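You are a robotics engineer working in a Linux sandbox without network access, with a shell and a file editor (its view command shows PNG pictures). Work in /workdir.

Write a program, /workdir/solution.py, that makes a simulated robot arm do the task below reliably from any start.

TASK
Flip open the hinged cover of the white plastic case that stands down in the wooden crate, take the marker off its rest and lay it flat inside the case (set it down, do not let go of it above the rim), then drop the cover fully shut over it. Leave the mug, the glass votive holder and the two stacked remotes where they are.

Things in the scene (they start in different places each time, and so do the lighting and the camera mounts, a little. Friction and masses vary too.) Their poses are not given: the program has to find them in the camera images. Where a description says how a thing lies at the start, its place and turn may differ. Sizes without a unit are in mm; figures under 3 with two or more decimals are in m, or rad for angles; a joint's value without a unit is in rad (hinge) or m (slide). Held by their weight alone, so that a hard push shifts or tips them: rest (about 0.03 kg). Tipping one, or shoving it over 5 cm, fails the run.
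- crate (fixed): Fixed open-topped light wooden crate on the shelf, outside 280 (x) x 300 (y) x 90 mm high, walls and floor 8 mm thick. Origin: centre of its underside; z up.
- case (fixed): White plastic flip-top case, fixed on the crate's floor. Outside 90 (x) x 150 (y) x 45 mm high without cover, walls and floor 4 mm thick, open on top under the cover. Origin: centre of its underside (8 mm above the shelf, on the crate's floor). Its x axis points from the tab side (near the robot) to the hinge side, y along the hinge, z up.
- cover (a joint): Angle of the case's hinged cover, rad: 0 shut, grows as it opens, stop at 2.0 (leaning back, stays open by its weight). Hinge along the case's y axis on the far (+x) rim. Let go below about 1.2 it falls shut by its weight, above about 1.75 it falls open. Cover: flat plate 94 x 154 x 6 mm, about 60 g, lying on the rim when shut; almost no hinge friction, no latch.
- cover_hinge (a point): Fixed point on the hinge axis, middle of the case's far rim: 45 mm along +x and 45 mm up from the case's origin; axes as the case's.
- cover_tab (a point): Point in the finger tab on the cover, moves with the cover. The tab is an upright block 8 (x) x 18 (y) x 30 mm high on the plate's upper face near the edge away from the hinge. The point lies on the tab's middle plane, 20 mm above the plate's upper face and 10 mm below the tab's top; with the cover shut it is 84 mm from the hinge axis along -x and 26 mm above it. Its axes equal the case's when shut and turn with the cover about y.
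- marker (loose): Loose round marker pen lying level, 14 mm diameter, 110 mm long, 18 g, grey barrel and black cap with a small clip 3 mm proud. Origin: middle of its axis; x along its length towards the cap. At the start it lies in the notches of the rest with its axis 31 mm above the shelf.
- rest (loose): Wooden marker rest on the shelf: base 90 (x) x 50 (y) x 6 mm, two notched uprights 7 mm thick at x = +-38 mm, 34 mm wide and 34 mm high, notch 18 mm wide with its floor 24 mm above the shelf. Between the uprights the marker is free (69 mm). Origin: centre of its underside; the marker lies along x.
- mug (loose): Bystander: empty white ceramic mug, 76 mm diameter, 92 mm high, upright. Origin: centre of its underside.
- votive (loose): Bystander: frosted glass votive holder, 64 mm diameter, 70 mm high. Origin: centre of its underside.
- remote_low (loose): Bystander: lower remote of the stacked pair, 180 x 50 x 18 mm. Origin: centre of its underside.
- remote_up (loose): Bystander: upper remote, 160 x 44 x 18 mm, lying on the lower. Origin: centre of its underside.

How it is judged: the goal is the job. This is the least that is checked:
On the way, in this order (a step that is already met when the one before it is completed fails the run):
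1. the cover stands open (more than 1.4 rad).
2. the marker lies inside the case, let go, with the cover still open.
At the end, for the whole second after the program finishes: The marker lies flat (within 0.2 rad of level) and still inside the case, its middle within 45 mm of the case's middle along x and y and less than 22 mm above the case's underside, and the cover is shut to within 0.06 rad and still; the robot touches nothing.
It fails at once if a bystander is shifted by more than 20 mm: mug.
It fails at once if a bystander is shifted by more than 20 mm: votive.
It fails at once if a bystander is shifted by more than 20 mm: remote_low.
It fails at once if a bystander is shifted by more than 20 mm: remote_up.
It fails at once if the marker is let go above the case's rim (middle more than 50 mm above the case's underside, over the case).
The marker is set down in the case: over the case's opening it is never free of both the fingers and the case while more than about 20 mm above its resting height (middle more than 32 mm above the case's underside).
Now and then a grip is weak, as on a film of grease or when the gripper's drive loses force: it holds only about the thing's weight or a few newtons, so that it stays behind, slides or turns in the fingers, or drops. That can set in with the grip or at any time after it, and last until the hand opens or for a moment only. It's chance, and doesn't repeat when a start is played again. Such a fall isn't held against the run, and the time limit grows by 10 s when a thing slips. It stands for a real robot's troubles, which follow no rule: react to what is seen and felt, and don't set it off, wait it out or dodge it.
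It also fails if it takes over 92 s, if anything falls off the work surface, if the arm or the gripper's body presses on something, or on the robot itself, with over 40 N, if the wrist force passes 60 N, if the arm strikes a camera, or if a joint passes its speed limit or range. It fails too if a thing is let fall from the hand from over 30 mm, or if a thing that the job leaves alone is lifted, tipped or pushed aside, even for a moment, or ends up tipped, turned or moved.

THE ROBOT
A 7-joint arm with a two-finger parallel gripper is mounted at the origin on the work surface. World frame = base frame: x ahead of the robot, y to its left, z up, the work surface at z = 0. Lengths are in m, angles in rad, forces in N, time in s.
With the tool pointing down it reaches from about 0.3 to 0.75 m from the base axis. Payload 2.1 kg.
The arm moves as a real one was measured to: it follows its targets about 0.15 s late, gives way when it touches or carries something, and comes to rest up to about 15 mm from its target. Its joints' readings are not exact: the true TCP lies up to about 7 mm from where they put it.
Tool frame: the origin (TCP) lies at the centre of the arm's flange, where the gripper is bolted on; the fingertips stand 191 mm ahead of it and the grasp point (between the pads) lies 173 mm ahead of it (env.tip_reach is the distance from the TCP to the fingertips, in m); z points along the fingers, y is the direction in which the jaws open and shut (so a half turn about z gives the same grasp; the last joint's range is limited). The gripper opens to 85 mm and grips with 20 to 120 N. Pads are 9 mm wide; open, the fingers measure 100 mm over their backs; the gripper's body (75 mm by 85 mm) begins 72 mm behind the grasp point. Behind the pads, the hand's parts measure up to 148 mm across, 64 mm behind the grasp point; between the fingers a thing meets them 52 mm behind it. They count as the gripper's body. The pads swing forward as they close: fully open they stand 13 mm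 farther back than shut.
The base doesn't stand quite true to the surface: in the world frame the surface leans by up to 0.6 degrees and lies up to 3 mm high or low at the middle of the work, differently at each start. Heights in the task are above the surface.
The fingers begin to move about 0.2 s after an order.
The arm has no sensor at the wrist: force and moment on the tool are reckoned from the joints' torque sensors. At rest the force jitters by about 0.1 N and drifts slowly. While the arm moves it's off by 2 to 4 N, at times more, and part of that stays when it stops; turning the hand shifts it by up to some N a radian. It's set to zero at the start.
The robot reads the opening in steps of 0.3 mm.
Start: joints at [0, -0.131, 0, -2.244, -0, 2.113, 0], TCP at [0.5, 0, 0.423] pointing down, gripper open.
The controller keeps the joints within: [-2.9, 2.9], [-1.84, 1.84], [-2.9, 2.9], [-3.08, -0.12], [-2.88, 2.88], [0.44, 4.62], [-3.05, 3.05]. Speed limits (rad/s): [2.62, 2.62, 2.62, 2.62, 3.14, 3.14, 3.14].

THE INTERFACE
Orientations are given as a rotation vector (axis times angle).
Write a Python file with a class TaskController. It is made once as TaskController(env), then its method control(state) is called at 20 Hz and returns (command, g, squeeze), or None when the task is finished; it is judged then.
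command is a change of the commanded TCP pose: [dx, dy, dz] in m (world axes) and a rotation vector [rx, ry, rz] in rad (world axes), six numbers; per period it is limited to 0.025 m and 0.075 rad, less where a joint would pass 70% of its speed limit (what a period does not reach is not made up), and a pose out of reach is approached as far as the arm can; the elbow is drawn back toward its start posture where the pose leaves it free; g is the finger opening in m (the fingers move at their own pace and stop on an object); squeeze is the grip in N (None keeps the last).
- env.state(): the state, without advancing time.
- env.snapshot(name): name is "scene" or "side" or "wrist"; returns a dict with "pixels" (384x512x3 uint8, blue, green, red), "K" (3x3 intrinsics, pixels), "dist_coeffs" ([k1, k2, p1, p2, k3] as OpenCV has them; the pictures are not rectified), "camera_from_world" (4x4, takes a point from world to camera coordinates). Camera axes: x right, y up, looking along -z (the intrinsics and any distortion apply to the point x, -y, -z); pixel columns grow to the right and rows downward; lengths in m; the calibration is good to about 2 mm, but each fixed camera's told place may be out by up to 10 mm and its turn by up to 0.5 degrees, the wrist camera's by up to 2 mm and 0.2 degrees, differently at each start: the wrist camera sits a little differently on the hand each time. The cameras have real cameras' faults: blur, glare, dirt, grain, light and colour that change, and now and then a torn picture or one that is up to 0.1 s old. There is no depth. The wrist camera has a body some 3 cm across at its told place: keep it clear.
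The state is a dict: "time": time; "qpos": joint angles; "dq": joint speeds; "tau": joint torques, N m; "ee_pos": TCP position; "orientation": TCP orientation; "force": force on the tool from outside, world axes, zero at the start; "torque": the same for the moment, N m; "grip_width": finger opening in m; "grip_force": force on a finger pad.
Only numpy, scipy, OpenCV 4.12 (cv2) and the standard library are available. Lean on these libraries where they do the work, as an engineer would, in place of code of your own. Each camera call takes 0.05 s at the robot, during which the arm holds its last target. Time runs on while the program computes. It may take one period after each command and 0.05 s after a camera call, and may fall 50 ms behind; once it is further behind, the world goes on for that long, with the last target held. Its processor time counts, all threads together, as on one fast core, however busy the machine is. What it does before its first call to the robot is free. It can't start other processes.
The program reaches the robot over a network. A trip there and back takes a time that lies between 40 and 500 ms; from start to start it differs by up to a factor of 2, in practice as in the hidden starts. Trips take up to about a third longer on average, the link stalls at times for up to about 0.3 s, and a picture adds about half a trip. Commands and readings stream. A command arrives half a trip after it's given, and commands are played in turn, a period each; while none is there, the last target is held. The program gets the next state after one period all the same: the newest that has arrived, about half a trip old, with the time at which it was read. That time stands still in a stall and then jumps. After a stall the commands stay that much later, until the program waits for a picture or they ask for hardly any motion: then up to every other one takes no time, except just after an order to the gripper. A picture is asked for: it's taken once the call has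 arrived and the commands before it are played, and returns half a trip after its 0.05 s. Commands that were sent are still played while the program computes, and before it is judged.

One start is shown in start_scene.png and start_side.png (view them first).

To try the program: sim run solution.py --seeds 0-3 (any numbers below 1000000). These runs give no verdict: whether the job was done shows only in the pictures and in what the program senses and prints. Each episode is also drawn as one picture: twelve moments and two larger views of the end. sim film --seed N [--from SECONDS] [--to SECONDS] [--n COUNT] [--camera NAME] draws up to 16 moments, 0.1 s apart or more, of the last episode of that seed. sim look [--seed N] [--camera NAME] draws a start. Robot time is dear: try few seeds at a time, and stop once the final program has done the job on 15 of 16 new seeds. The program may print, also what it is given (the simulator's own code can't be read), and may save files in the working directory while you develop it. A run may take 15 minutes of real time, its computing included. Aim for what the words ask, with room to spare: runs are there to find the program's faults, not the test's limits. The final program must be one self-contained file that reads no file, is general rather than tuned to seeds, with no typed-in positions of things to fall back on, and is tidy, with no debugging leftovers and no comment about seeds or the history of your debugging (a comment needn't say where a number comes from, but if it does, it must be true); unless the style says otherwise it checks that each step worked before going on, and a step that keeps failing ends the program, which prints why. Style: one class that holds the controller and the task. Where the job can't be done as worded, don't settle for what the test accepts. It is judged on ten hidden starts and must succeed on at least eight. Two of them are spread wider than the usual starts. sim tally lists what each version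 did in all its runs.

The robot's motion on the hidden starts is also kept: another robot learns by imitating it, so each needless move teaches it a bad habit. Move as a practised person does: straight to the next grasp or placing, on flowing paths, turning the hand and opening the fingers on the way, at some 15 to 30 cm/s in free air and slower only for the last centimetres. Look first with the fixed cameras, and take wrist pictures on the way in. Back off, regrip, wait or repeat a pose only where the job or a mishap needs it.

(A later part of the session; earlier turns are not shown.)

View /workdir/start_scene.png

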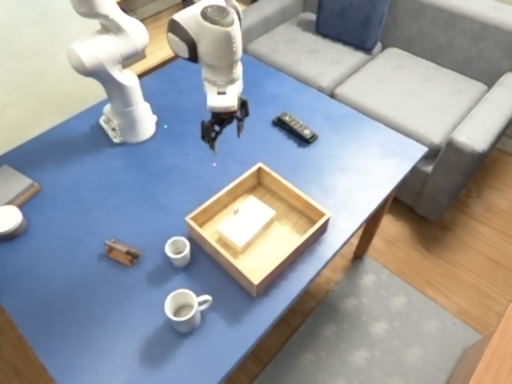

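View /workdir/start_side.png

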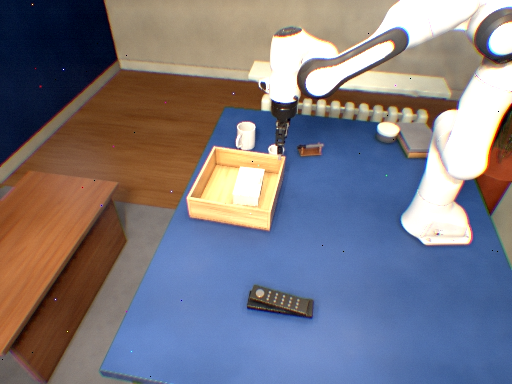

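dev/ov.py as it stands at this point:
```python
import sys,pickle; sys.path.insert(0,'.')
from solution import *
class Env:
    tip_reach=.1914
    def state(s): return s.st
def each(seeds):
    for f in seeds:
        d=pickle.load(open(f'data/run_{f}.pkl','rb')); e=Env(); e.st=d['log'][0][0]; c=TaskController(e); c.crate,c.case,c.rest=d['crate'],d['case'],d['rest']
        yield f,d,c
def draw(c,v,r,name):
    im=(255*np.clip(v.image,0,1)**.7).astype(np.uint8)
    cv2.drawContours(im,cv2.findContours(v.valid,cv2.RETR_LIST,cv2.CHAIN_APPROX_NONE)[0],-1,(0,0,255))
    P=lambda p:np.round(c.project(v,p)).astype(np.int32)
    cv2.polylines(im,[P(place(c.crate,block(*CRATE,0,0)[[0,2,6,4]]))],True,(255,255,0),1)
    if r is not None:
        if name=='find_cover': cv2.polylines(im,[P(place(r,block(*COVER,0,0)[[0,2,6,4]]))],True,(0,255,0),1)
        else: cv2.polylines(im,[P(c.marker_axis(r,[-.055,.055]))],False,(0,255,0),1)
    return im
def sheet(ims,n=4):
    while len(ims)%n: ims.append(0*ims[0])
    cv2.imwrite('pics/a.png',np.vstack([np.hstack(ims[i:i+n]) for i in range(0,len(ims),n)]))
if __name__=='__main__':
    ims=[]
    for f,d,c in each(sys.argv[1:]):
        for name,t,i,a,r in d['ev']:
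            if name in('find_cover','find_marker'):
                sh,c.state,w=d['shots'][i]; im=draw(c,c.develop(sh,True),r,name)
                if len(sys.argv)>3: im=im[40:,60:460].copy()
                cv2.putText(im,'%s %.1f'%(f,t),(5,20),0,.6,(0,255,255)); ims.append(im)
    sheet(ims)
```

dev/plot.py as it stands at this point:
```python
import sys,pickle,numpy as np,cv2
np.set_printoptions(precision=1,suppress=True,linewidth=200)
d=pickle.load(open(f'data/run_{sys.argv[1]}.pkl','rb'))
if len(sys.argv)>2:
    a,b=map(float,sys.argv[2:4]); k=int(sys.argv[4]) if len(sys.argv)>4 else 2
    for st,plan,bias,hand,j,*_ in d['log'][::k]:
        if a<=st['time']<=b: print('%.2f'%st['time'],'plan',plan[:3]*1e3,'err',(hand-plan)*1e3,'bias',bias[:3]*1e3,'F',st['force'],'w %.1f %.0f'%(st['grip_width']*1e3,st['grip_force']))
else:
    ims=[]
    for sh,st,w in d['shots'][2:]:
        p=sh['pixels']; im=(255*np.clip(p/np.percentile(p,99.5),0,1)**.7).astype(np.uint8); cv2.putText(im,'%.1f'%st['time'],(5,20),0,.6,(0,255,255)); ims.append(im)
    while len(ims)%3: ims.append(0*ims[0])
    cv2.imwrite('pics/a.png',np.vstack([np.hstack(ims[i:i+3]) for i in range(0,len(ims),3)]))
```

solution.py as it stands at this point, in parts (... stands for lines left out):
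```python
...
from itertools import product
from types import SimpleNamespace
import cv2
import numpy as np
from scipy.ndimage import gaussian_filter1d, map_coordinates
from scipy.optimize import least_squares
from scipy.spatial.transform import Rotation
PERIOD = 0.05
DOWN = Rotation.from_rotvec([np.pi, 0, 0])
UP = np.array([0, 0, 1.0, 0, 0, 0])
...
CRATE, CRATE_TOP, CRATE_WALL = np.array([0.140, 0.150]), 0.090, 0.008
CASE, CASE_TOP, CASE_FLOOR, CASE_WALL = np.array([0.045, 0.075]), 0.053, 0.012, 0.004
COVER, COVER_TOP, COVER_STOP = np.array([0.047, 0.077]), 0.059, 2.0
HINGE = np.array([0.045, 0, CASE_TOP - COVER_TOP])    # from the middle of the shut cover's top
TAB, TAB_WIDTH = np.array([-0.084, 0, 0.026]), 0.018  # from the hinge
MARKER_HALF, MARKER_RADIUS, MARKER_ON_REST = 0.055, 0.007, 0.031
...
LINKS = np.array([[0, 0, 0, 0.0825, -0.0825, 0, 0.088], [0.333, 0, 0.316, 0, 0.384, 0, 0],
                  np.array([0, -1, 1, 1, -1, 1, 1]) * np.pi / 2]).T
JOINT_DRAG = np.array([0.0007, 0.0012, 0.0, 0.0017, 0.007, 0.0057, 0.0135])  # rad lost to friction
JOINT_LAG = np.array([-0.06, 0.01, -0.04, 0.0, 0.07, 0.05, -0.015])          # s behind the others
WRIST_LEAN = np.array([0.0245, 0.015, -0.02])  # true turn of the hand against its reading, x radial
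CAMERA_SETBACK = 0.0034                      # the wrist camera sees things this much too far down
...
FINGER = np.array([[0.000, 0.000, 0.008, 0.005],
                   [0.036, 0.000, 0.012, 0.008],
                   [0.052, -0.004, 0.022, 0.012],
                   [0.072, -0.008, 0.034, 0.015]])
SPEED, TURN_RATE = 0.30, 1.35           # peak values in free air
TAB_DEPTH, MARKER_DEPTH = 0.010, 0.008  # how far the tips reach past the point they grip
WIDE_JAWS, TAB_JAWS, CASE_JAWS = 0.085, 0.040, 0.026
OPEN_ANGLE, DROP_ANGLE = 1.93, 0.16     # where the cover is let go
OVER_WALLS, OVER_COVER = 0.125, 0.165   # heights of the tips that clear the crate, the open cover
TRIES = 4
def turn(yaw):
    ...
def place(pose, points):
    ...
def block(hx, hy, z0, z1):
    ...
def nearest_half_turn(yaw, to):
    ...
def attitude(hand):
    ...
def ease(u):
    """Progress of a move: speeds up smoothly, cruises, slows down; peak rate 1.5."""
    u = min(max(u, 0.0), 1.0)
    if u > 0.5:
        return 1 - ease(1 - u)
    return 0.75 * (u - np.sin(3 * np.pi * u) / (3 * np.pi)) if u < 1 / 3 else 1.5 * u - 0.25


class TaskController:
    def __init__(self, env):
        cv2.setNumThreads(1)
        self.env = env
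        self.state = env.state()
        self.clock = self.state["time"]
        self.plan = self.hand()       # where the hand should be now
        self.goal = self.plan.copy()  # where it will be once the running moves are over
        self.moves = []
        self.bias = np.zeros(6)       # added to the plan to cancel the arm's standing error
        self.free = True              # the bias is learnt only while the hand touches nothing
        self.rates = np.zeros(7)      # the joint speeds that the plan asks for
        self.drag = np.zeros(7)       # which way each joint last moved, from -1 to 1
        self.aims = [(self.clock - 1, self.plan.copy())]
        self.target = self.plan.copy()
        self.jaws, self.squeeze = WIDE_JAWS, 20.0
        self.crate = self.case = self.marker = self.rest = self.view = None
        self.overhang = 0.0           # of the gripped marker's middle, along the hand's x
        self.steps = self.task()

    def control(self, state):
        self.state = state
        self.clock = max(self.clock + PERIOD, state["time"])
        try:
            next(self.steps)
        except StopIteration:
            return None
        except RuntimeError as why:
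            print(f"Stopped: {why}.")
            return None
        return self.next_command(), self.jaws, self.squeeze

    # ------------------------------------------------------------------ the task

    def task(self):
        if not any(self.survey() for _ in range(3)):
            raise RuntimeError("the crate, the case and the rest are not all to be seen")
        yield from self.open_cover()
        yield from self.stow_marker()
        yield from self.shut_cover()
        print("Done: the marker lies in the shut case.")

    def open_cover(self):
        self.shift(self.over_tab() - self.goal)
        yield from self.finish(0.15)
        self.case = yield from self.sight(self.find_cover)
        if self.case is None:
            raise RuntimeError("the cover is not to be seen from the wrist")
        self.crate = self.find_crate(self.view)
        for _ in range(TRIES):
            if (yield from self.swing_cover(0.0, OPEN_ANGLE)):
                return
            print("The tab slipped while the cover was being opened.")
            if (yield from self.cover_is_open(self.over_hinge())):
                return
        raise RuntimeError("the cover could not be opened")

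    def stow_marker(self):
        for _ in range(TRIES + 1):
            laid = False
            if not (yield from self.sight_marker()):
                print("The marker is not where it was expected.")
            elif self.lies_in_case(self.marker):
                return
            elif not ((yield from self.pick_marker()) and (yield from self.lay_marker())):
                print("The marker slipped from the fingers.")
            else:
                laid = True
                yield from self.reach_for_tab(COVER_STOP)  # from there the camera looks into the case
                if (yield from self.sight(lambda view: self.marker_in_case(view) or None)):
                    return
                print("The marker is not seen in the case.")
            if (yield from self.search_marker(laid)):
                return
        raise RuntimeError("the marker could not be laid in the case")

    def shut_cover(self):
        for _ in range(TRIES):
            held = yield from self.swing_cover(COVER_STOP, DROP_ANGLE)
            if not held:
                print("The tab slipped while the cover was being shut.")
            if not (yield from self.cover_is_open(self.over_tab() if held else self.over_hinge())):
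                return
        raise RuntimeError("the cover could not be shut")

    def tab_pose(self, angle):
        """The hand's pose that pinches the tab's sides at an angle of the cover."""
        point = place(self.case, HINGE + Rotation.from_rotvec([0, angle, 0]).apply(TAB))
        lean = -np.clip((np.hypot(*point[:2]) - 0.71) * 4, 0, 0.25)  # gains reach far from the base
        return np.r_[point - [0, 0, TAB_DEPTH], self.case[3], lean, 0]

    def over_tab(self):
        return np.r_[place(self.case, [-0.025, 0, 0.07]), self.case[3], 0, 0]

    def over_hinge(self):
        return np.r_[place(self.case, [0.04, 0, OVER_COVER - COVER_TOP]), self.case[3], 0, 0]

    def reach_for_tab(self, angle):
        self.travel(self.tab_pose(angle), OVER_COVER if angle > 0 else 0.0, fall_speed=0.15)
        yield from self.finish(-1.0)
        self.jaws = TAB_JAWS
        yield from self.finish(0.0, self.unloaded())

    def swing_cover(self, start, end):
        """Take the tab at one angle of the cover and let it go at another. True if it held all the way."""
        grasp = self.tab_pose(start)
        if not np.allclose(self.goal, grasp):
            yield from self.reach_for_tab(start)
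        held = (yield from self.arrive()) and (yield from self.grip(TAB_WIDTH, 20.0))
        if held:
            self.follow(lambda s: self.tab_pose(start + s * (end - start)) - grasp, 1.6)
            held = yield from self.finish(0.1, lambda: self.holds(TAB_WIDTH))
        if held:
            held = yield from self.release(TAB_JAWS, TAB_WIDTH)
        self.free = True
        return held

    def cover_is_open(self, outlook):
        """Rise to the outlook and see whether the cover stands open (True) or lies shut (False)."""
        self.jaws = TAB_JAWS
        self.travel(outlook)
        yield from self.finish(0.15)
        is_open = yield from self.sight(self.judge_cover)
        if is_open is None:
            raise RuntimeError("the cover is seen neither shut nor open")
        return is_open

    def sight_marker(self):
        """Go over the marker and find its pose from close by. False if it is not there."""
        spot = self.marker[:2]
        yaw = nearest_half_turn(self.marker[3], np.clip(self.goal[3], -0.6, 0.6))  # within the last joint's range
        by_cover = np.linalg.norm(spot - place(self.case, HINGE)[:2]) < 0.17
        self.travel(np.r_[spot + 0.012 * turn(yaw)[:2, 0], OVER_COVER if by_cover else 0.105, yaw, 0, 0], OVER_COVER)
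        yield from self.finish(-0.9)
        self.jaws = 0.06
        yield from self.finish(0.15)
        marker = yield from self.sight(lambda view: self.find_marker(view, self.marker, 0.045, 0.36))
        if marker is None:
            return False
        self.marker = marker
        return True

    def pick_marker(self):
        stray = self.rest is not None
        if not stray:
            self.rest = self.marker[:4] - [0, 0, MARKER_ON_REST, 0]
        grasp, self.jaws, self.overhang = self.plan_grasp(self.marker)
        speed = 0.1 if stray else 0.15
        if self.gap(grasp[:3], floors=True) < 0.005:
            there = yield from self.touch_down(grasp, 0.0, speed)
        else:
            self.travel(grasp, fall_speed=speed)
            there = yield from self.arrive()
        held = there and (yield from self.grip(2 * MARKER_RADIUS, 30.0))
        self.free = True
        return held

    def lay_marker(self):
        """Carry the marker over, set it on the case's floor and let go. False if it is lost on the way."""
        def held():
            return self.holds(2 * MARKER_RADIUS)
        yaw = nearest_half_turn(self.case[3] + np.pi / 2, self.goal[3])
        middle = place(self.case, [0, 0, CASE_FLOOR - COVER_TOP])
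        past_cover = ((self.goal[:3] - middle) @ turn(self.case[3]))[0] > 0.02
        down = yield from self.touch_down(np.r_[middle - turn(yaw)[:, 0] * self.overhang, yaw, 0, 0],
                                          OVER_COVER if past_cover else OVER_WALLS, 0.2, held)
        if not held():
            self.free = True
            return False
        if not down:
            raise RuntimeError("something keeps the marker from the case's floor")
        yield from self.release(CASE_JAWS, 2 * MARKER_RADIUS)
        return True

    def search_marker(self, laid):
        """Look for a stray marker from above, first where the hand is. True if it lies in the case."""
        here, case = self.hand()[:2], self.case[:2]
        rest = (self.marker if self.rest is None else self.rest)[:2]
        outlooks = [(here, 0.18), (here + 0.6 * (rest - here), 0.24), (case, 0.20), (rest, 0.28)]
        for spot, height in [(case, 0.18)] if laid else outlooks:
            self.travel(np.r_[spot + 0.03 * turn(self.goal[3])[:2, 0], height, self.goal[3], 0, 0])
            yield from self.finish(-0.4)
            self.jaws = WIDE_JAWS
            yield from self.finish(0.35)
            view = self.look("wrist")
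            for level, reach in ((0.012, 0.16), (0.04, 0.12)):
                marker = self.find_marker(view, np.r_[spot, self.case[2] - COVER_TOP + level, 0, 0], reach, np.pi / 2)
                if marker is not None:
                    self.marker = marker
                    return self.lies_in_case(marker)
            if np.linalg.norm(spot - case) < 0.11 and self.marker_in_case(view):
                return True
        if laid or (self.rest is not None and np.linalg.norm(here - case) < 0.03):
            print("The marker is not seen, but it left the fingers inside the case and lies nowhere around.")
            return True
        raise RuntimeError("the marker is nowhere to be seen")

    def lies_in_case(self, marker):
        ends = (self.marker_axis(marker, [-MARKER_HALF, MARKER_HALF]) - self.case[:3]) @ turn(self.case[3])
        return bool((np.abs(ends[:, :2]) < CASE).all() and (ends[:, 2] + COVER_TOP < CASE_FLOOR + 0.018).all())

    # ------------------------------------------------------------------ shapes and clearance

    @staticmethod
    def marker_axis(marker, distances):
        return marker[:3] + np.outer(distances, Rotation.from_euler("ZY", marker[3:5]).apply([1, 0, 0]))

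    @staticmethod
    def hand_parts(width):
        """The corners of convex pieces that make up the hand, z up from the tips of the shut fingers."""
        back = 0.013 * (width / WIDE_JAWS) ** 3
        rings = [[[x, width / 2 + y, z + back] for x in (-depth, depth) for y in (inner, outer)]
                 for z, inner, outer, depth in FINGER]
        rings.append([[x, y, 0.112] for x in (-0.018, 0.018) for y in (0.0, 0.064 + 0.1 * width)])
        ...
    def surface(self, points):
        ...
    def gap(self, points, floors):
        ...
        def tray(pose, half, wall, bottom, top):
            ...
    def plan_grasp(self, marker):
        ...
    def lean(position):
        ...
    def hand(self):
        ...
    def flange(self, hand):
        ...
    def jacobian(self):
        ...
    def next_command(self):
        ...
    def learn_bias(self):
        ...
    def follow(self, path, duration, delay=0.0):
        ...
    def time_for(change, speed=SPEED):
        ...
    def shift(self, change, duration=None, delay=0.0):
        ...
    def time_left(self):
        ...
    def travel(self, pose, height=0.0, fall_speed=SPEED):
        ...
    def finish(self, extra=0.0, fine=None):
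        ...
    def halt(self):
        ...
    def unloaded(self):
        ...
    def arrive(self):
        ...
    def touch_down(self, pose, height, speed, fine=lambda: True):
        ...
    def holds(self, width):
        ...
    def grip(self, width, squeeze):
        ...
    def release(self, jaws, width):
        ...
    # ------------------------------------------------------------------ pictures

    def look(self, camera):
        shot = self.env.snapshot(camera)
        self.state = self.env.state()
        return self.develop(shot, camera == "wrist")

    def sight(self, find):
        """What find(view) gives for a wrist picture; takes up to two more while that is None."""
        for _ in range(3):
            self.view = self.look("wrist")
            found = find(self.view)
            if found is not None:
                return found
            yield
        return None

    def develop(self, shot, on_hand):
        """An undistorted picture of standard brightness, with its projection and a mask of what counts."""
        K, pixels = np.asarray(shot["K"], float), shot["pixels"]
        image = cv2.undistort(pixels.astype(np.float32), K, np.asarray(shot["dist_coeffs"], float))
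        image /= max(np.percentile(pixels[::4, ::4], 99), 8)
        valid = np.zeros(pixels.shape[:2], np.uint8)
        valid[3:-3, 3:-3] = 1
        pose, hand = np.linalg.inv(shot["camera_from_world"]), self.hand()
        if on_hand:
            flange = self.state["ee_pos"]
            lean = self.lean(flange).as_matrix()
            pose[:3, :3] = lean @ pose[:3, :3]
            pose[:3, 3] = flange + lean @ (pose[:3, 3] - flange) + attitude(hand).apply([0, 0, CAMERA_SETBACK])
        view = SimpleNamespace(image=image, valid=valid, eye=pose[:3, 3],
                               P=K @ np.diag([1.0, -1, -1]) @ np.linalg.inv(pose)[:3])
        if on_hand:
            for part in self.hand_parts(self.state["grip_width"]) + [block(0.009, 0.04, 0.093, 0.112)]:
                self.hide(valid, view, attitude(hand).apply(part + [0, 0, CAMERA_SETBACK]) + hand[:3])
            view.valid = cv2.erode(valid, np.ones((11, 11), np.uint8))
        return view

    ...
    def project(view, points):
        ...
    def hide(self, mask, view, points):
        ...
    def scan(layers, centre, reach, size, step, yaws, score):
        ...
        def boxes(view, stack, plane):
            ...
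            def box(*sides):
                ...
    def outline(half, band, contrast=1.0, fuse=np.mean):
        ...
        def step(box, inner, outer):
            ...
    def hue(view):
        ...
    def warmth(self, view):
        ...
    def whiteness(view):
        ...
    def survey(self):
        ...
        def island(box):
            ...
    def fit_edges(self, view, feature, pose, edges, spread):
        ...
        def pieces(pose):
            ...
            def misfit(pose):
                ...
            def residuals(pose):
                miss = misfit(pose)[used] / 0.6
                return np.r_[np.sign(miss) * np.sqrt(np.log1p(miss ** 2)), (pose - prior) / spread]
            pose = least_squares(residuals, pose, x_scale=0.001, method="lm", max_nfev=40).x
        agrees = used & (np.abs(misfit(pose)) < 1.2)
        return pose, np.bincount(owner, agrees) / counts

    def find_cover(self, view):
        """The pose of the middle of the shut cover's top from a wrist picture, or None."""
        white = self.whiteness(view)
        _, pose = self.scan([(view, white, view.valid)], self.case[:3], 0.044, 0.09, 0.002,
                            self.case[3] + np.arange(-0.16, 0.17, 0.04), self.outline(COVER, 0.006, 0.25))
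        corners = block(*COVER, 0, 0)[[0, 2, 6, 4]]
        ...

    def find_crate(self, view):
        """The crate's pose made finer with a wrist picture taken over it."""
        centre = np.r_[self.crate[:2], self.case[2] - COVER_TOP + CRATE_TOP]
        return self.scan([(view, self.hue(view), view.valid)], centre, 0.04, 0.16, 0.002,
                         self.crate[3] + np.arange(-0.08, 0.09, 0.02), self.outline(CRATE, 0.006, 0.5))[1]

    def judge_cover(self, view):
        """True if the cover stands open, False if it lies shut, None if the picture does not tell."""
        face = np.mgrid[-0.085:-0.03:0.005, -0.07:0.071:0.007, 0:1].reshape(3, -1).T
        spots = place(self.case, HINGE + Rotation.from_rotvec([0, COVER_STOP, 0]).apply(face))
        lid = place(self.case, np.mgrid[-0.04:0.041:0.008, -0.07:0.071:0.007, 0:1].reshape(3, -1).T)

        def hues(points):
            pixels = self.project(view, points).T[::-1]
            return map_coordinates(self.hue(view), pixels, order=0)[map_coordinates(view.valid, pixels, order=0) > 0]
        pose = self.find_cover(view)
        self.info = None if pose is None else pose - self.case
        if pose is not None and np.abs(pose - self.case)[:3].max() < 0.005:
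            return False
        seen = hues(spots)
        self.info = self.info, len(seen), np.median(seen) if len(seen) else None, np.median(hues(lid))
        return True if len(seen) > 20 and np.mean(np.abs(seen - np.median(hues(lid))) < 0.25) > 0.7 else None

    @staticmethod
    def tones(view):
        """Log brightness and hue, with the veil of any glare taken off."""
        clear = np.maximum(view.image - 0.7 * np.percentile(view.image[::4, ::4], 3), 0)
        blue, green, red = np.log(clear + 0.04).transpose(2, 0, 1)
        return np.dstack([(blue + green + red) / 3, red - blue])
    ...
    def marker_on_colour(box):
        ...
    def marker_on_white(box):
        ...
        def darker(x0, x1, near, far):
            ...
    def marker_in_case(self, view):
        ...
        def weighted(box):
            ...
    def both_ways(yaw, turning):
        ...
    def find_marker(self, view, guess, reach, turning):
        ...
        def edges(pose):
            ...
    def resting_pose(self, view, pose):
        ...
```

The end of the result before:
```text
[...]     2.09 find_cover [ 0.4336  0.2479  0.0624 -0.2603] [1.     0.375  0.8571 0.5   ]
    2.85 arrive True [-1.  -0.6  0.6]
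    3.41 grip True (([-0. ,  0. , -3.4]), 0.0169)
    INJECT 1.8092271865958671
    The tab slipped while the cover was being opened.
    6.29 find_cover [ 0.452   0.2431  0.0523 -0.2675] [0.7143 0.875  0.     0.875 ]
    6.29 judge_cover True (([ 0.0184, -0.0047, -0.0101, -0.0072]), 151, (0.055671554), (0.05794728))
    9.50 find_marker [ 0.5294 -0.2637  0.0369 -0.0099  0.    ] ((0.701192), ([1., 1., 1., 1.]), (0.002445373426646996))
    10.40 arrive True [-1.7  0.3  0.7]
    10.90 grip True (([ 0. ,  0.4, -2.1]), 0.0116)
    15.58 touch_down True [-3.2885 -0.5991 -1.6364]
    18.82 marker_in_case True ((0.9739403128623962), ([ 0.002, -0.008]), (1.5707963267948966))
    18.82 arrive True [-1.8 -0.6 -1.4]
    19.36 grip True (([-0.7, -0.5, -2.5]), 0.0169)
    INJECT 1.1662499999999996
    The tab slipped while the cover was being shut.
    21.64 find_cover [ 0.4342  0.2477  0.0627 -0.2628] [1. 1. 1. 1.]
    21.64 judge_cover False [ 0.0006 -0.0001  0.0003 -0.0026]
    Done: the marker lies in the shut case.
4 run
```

```bash
cd /workdir; python3 - <<'E'
import sys; sys.path.insert(0,'dev')
from ov import *
np.set_printoptions(precision=1,suppress=True,linewidth=200)
ims=[]
for f,d,c in each([12,13,14,23]):
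    for name,t,i,a,r in d['ev']:
        if name in('find_cover','find_marker'):
            sh,c.state,w=d['shots'][i]; print(f,name,round(t,1),(c.jacobian()@c.state['dq'])*1e3)
            if name=='find_cover' and f in(12,14,23):
                im=draw(c,c.develop(sh,True),r,name); cv2.putText(im,'%s %.1f'%(f,t),(5,20),0,.6,(0,255,255)); ims.append(im)
sheet(ims,3)
E
python3 dev/plot.py 12 20.5 22.3 1 | cut -c1-170
```

View /workdir/pics/a.png

```text
12 find_cover 1.5 [  0.7  -0.1   0.3 -33.3  -2.1  -0.7]
12 find_cover 4.9 [ -4.    0.2 -13.    2.8  23.   -8.4]
12 find_marker 11.4 [ 40.5 -11.   39.3   8.6 -85.9 -28.1]
12 find_cover 22.1 [  0.6   2.8   8.4   4.7 -11.6   3.8]
13 find_cover 1.6 [ 18.1 -12.3  12.3 -30.6 -25.1  11.4]
13 find_cover 5.4 [ 0.5  2.9 -4.5  1.  -4.8  8.2]
13 find_marker 12.4 [ 14.9  -8.   15.5  -1.9 -31.  -31.5]
13 find_cover 23.9 [ 10.3  -3.2 -23.1  -9.1  18.6 -15.8]
14 find_cover 1.6 [ 17.7   2.1  21.   -0.3 -40.9  -3.3]
14 find_cover 5.9 [ -6.   -1.  -14.1  -1.8 -10.1   5.6]
14 find_marker 9.0 [  8.5 -10.   12.3 -10.2 -26.5  16.1]
14 find_cover 21.1 [-4.5  2.2 -3.6  5.4 13.2 -7.4]
23 find_cover 2.1 [ 13.3  -6.9   4.7 -32.4  -5.7  12. ]
23 find_cover 6.3 [-1.8 -0.8  0.4 -0.3  1.9 -3.3]
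23 find_marker 9.5 [ 25.5 -22.   24.3 -18.1 -63.9  -9.5]
23 find_cover 21.6 [  6.9   5.2 -10.2   4.7   8.9  -7.9]
20.50 plan [569.4  37.  110.1] err [-0.6  1.4 -2.7 12.7 10.4  3.4] bias [-0.2  1.2  1.7] F [-2.4 -5.1  4.5] w 19.2 6
20.55 plan [569.4  37.  110.1] err [-0.7 -0.  -2.5 11.8  9.7  1.5] bias [-0.2  1.2  1.7] F [-4.4  5.7  0.3] w 16.9 23
20.59 plan [569.3  37.  110.1] err [-0.7  0.3 -2.5 12.2  9.5  1.1] bias [-0.2  1.2  1.7] F [-3.3  1.   0.6] w 16.9 23
20.66 plan [569.1  37.1 110.3] err [-0.5  0.1 -2.7 11.9  9.5  1. ] bias [-0.2  1.2  1.7] F [-3.4  2.6 -0. ] w 16.9 23
20.71 plan [568.3  37.3 111. ] err [ 0.3 -0.1 -3.4 11.9  9.4  1. ] bias [-0.2  1.2  1.7] F [-3.7  3.3 -0.6] w 16.9 23
20.75 plan [567.   37.7 112.2] err [ 1.6 -0.5 -4.6 11.9  9.4  1. ] bias [-0.2  1.2  1.7] F [-3.6  2.7 -0.4] w 16.9 23
20.80 plan [564.8  38.4 114. ] err [ 3.7 -1.2 -6.4 11.9  9.4  1. ] bias [-0.2  1.2  1.7] F [-3.5  2.7 -0.6] w 16.9 23
20.84 plan [561.8  39.3 116.4] err [ 6.8 -2.1 -8.7 11.9  9.4  1. ] bias [-0.2  1.2  1.7] F [-3.5  2.8 -0.5] w 16.9 23
20.88 plan [557.7  40.5 119.2] err [ 10.8  -3.3 -11.5  11.9   9.4   1. ] bias [-0.2  1.2  1.7] F [-3.5  2.7 -0.3] w 16.9 23
20.95 plan [552.7  42.1 122.2] err [ 15.9  -4.8 -14.5  11.9   9.4   1. ] bias [-0.2  1.2  1.7] F [-3.5  2.3 -1.4] w 16.9 23
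21.00 plan [546.9  43.8 125.1] err [ 21.7  -6.6 -17.4  11.8   9.3   1. ] bias [-0.2  1.2  1.7] F [-2.5  2.  -2.4] w 16.9 23
21.05 plan [540.3  45.8 127.8] err [ 28.   -8.4 -19.8  11.7   9.2   1.1] bias [-0.2  1.2  1.7] F [-2.8  1.  -2.7] w 16.9 23
21.10 plan [533.3  47.9 129.9] err [ 34.2 -10.3 -21.3  11.4   8.8   1.1] bias [-0.2  1.2  1.7] F [-1.8 -0.1 -3.3] w 16.9 23
21.16 plan [526.2  50.1 131.4] err [ 39.6 -11.9 -21.2  11.1   7.9   1.3] bias [-0.2  1.2  1.7] F [-0.4 -1.8 -4.5] w 16.9 23
21.20 plan [519.   52.3 132.2] err [ 44.8 -13.5 -20.5  10.8   7.    1.4] bias [-0.2  1.2  1.7] F [-1.7 -1.1 -4.5] w 16.9 22
21.25 plan [511.8  54.5 132.4] err [ 48.9 -14.4 -18.   10.8   5.5   1.6] bias [-0.2  1.2  1.7] F [-2.7 -0.1 -1.6] w 22.8 0
21.30 plan [511.8  54.5 133. ] err [ 45.6 -12.3 -14.5  11.1   1.8   2.6] bias [-0.2  1.2  1.7] F [-0.9  1.   0.1] w 29.3 0
21.35 plan [511.8  54.5 136.3] err [ 41.3  -9.6 -13.2  11.5  -2.3   3.7] bias [-0.2  1.2  1.7] F [0.8 0.9 0.7] w 29.9 0
21.40 plan [511.8  54.5 142. ] err [ 35.8  -6.9 -14.6  11.8  -5.4   4.4] bias [-0.2  1.2  1.7] F [-1.5  0.8 -0.1] w 29.9 0
21.45 plan [511.8  54.5 148. ] err [ 29.   -4.3 -17.2  12.   -6.6   4.4] bias [-0.2  1.2  1.7] F [-1.6  0.1  0.6] w 29.9 0
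21.51 plan [511.7  54.5 154. ] err [ 20.   -2.7 -20.5  13.2  -6.6   1.7] bias [-0.2  1.2  1.7] F [-2.5 -8.6  3.3] w 22.8 6
21.54 plan [510.2  55.  160. ] err [ 16.2  -4.5 -25.5  12.8  -6.1  -2.4] bias [-0.2  1.2  1.7] F [-2.7 -4.7  1.6] w 18.0 3
21.60 plan [508.6  55.5 164.7] err [ 10.7  -3.3 -29.2  13.3  -3.3  -1.2] bias [-0.2  1.2  1.7] F [-3.8 -0.3 -2.6] w 16.6 22
21.65 plan [508.5  55.5 166.4] err [  6.8  -1.8 -30.1  16.2  -1.2  -2.2] bias [-0.2  1.2  1.7] F [-3.6 -0.5 -0.1] w 22.6 0
21.70 plan [508.5  55.5 166.5] err [  5.4  -0.9 -27.5  18.2  -1.   -2.7] bias [-0.2  1.2  1.7] F [-1.7 -0.1  0.8] w 29.9 0
21.74 plan [508.5  55.5 166.5] err [  5.2  -0.6 -23.9  18.8  -2.2  -2.6] bias [-0.4  1.2  1.7] F [-2.4  1.1 -2.5] w 36.1 0
21.81 plan [508.5  55.5 166.5] err [  4.9  -0.9 -16.5  18.3  -4.1  -2.6] bias [-0.6  1.1  1.7] F [-3.1  1.2 -0.8] w 40.0 0
21.85 plan [508.5  55.5 166.5] err [  4.1  -1.2   3.2  17.4 -16.3   0.4] bias [-0.6  1.1  1.7] F [-2.3  1.3 -0.9] w 40.0 0
```

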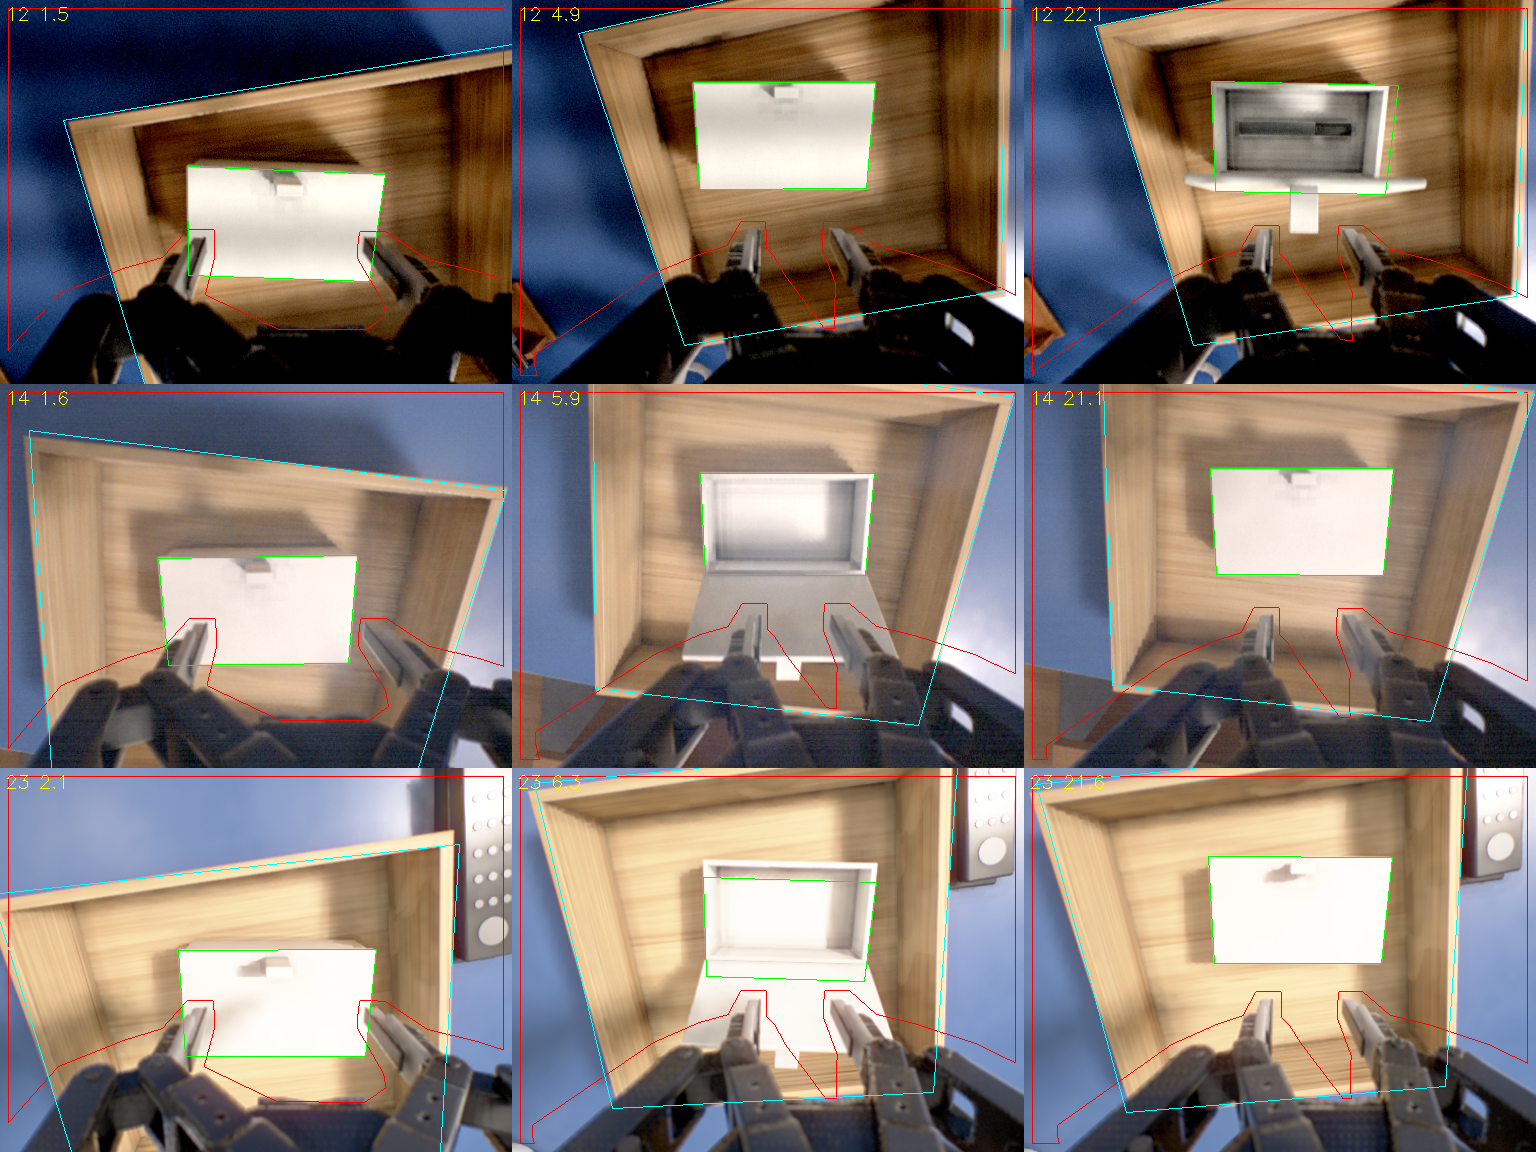

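```bash
cd /workdir; python3 - <<'E'
s=open('solution.py').read()
def rep(a,b):
    global s
    assert s.count(a)==1,a
    s=s.replace(a,b)
def sub(a,b,new):
    global s
    i=s.index(a); j=s.index(b,i); s=s[:i]+new+s[j:]
sub("    def judge_cover(","    @staticmethod\n    def tones",'''    def judge_cover(self, view):
        """True if the cover stands open, False if it lies shut, None if the picture does not tell."""
        pose = self.find_cover(view)
        if pose is not None and np.abs(pose - self.case)[:3].max() < 0.005 and not self.marker_in_case(view):
            return False
        hue = self.hue(view)

        def hues(points):
            pixels = self.project(view, points).T[::-1]
            return map_coordinates(hue, pixels, order=0)[map_coordinates(view.valid, pixels, order=0) > 0]
        plate = np.mgrid[-0.085:-0.03:0.005, -0.07:0.071:0.007, 0:1].reshape(3, -1).T
        case = hues(place(self.case, HINGE + plate))
        behind = hues(place(self.case, HINGE + Rotation.from_rotvec([0, COVER_STOP, 0]).apply(plate)))
        if min(len(case), len(behind)) > 20 and np.mean(np.abs(behind - np.median(case)) < 0.25) > 0.7:
            return True
        return None

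''')
sub('    def sight(self, find):','    def develop(','''    def sight(self, find):
        """What find(view) gives for a wrist picture. While that is None, things get time to settle for another."""
        for pause in (0, 2, 8, 12):
            for _ in range(pause):
                yield
            self.view = self.look("wrist")
            found = find(self.view)
            if found is not None:
                return found
        return None

''')
open('solution.py','w').write(s)
E
cp data/run_{12,13,14,23}.pkl /tmp/; python3 - <<'E'
import sys; sys.path.insert(0,'dev')
from ov import *
np.set_printoptions(precision=3,suppress=True,linewidth=200)
ims=[]
for f,d,c in each(range(24)):
    out=[]
    for name,t,i,a,r in d['ev']:
        if name=='judge_cover':
            sh,c.state,w=d['shots'][i]; v=c.develop(sh,True); j=c.judge_cover(v); c.marker_in_case(v); out.append((round(t,1),j,round(float(c.info[0]),2)))
    print(f,out)
    if f in(1,5,13):
        e=[e for e in d['ev'] if e[0]=='find_cover'][0]; sh,c.state,w=d['shots'][e[2]]; ims.append(cv2.resize(draw(c,c.develop(sh,True),e[4],'find_cover')[130:330,130:430],None,fx=2,fy=2))
sheet(ims,3)
E
```

View /workdir/pics/a.png

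```text
0 [(21.0, None, 0.59)]
1 [(22.6, False, 0.29)]
2 [(20.6, None, 0.5)]
3 [(26.9, None, 0.59)]
4 [(21.3, None, 0.57)]
5 [(23.3, False, 0.42)]
6 [(21.1, None, 0.54)]
7 [(53.0, None, 0.52)]
8 [(23.9, None, 0.57)]
9 [(23.9, False, 0.27)]
10 [(21.3, False, 0.45)]
11 []
12 [(4.9, False, 0.15), (22.1, None, 0.99)]
13 [(5.4, False, 0.28), (23.9, False, 0.31)]
14 [(5.9, True, 0.37), (21.1, False, 0.16)]
15 []
16 []
17 [(26.8, None, 0.68)]
18 [(22.5, False, 0.36)]
19 [(27.0, False, 0.47)]
20 [(25.6, False, 0.36)]
21 [(29.3, None, 0.6)]
22 [(28.0, None, 0.67)]
23 [(6.3, True, 0.38), (21.6, False, 0.49)]
```

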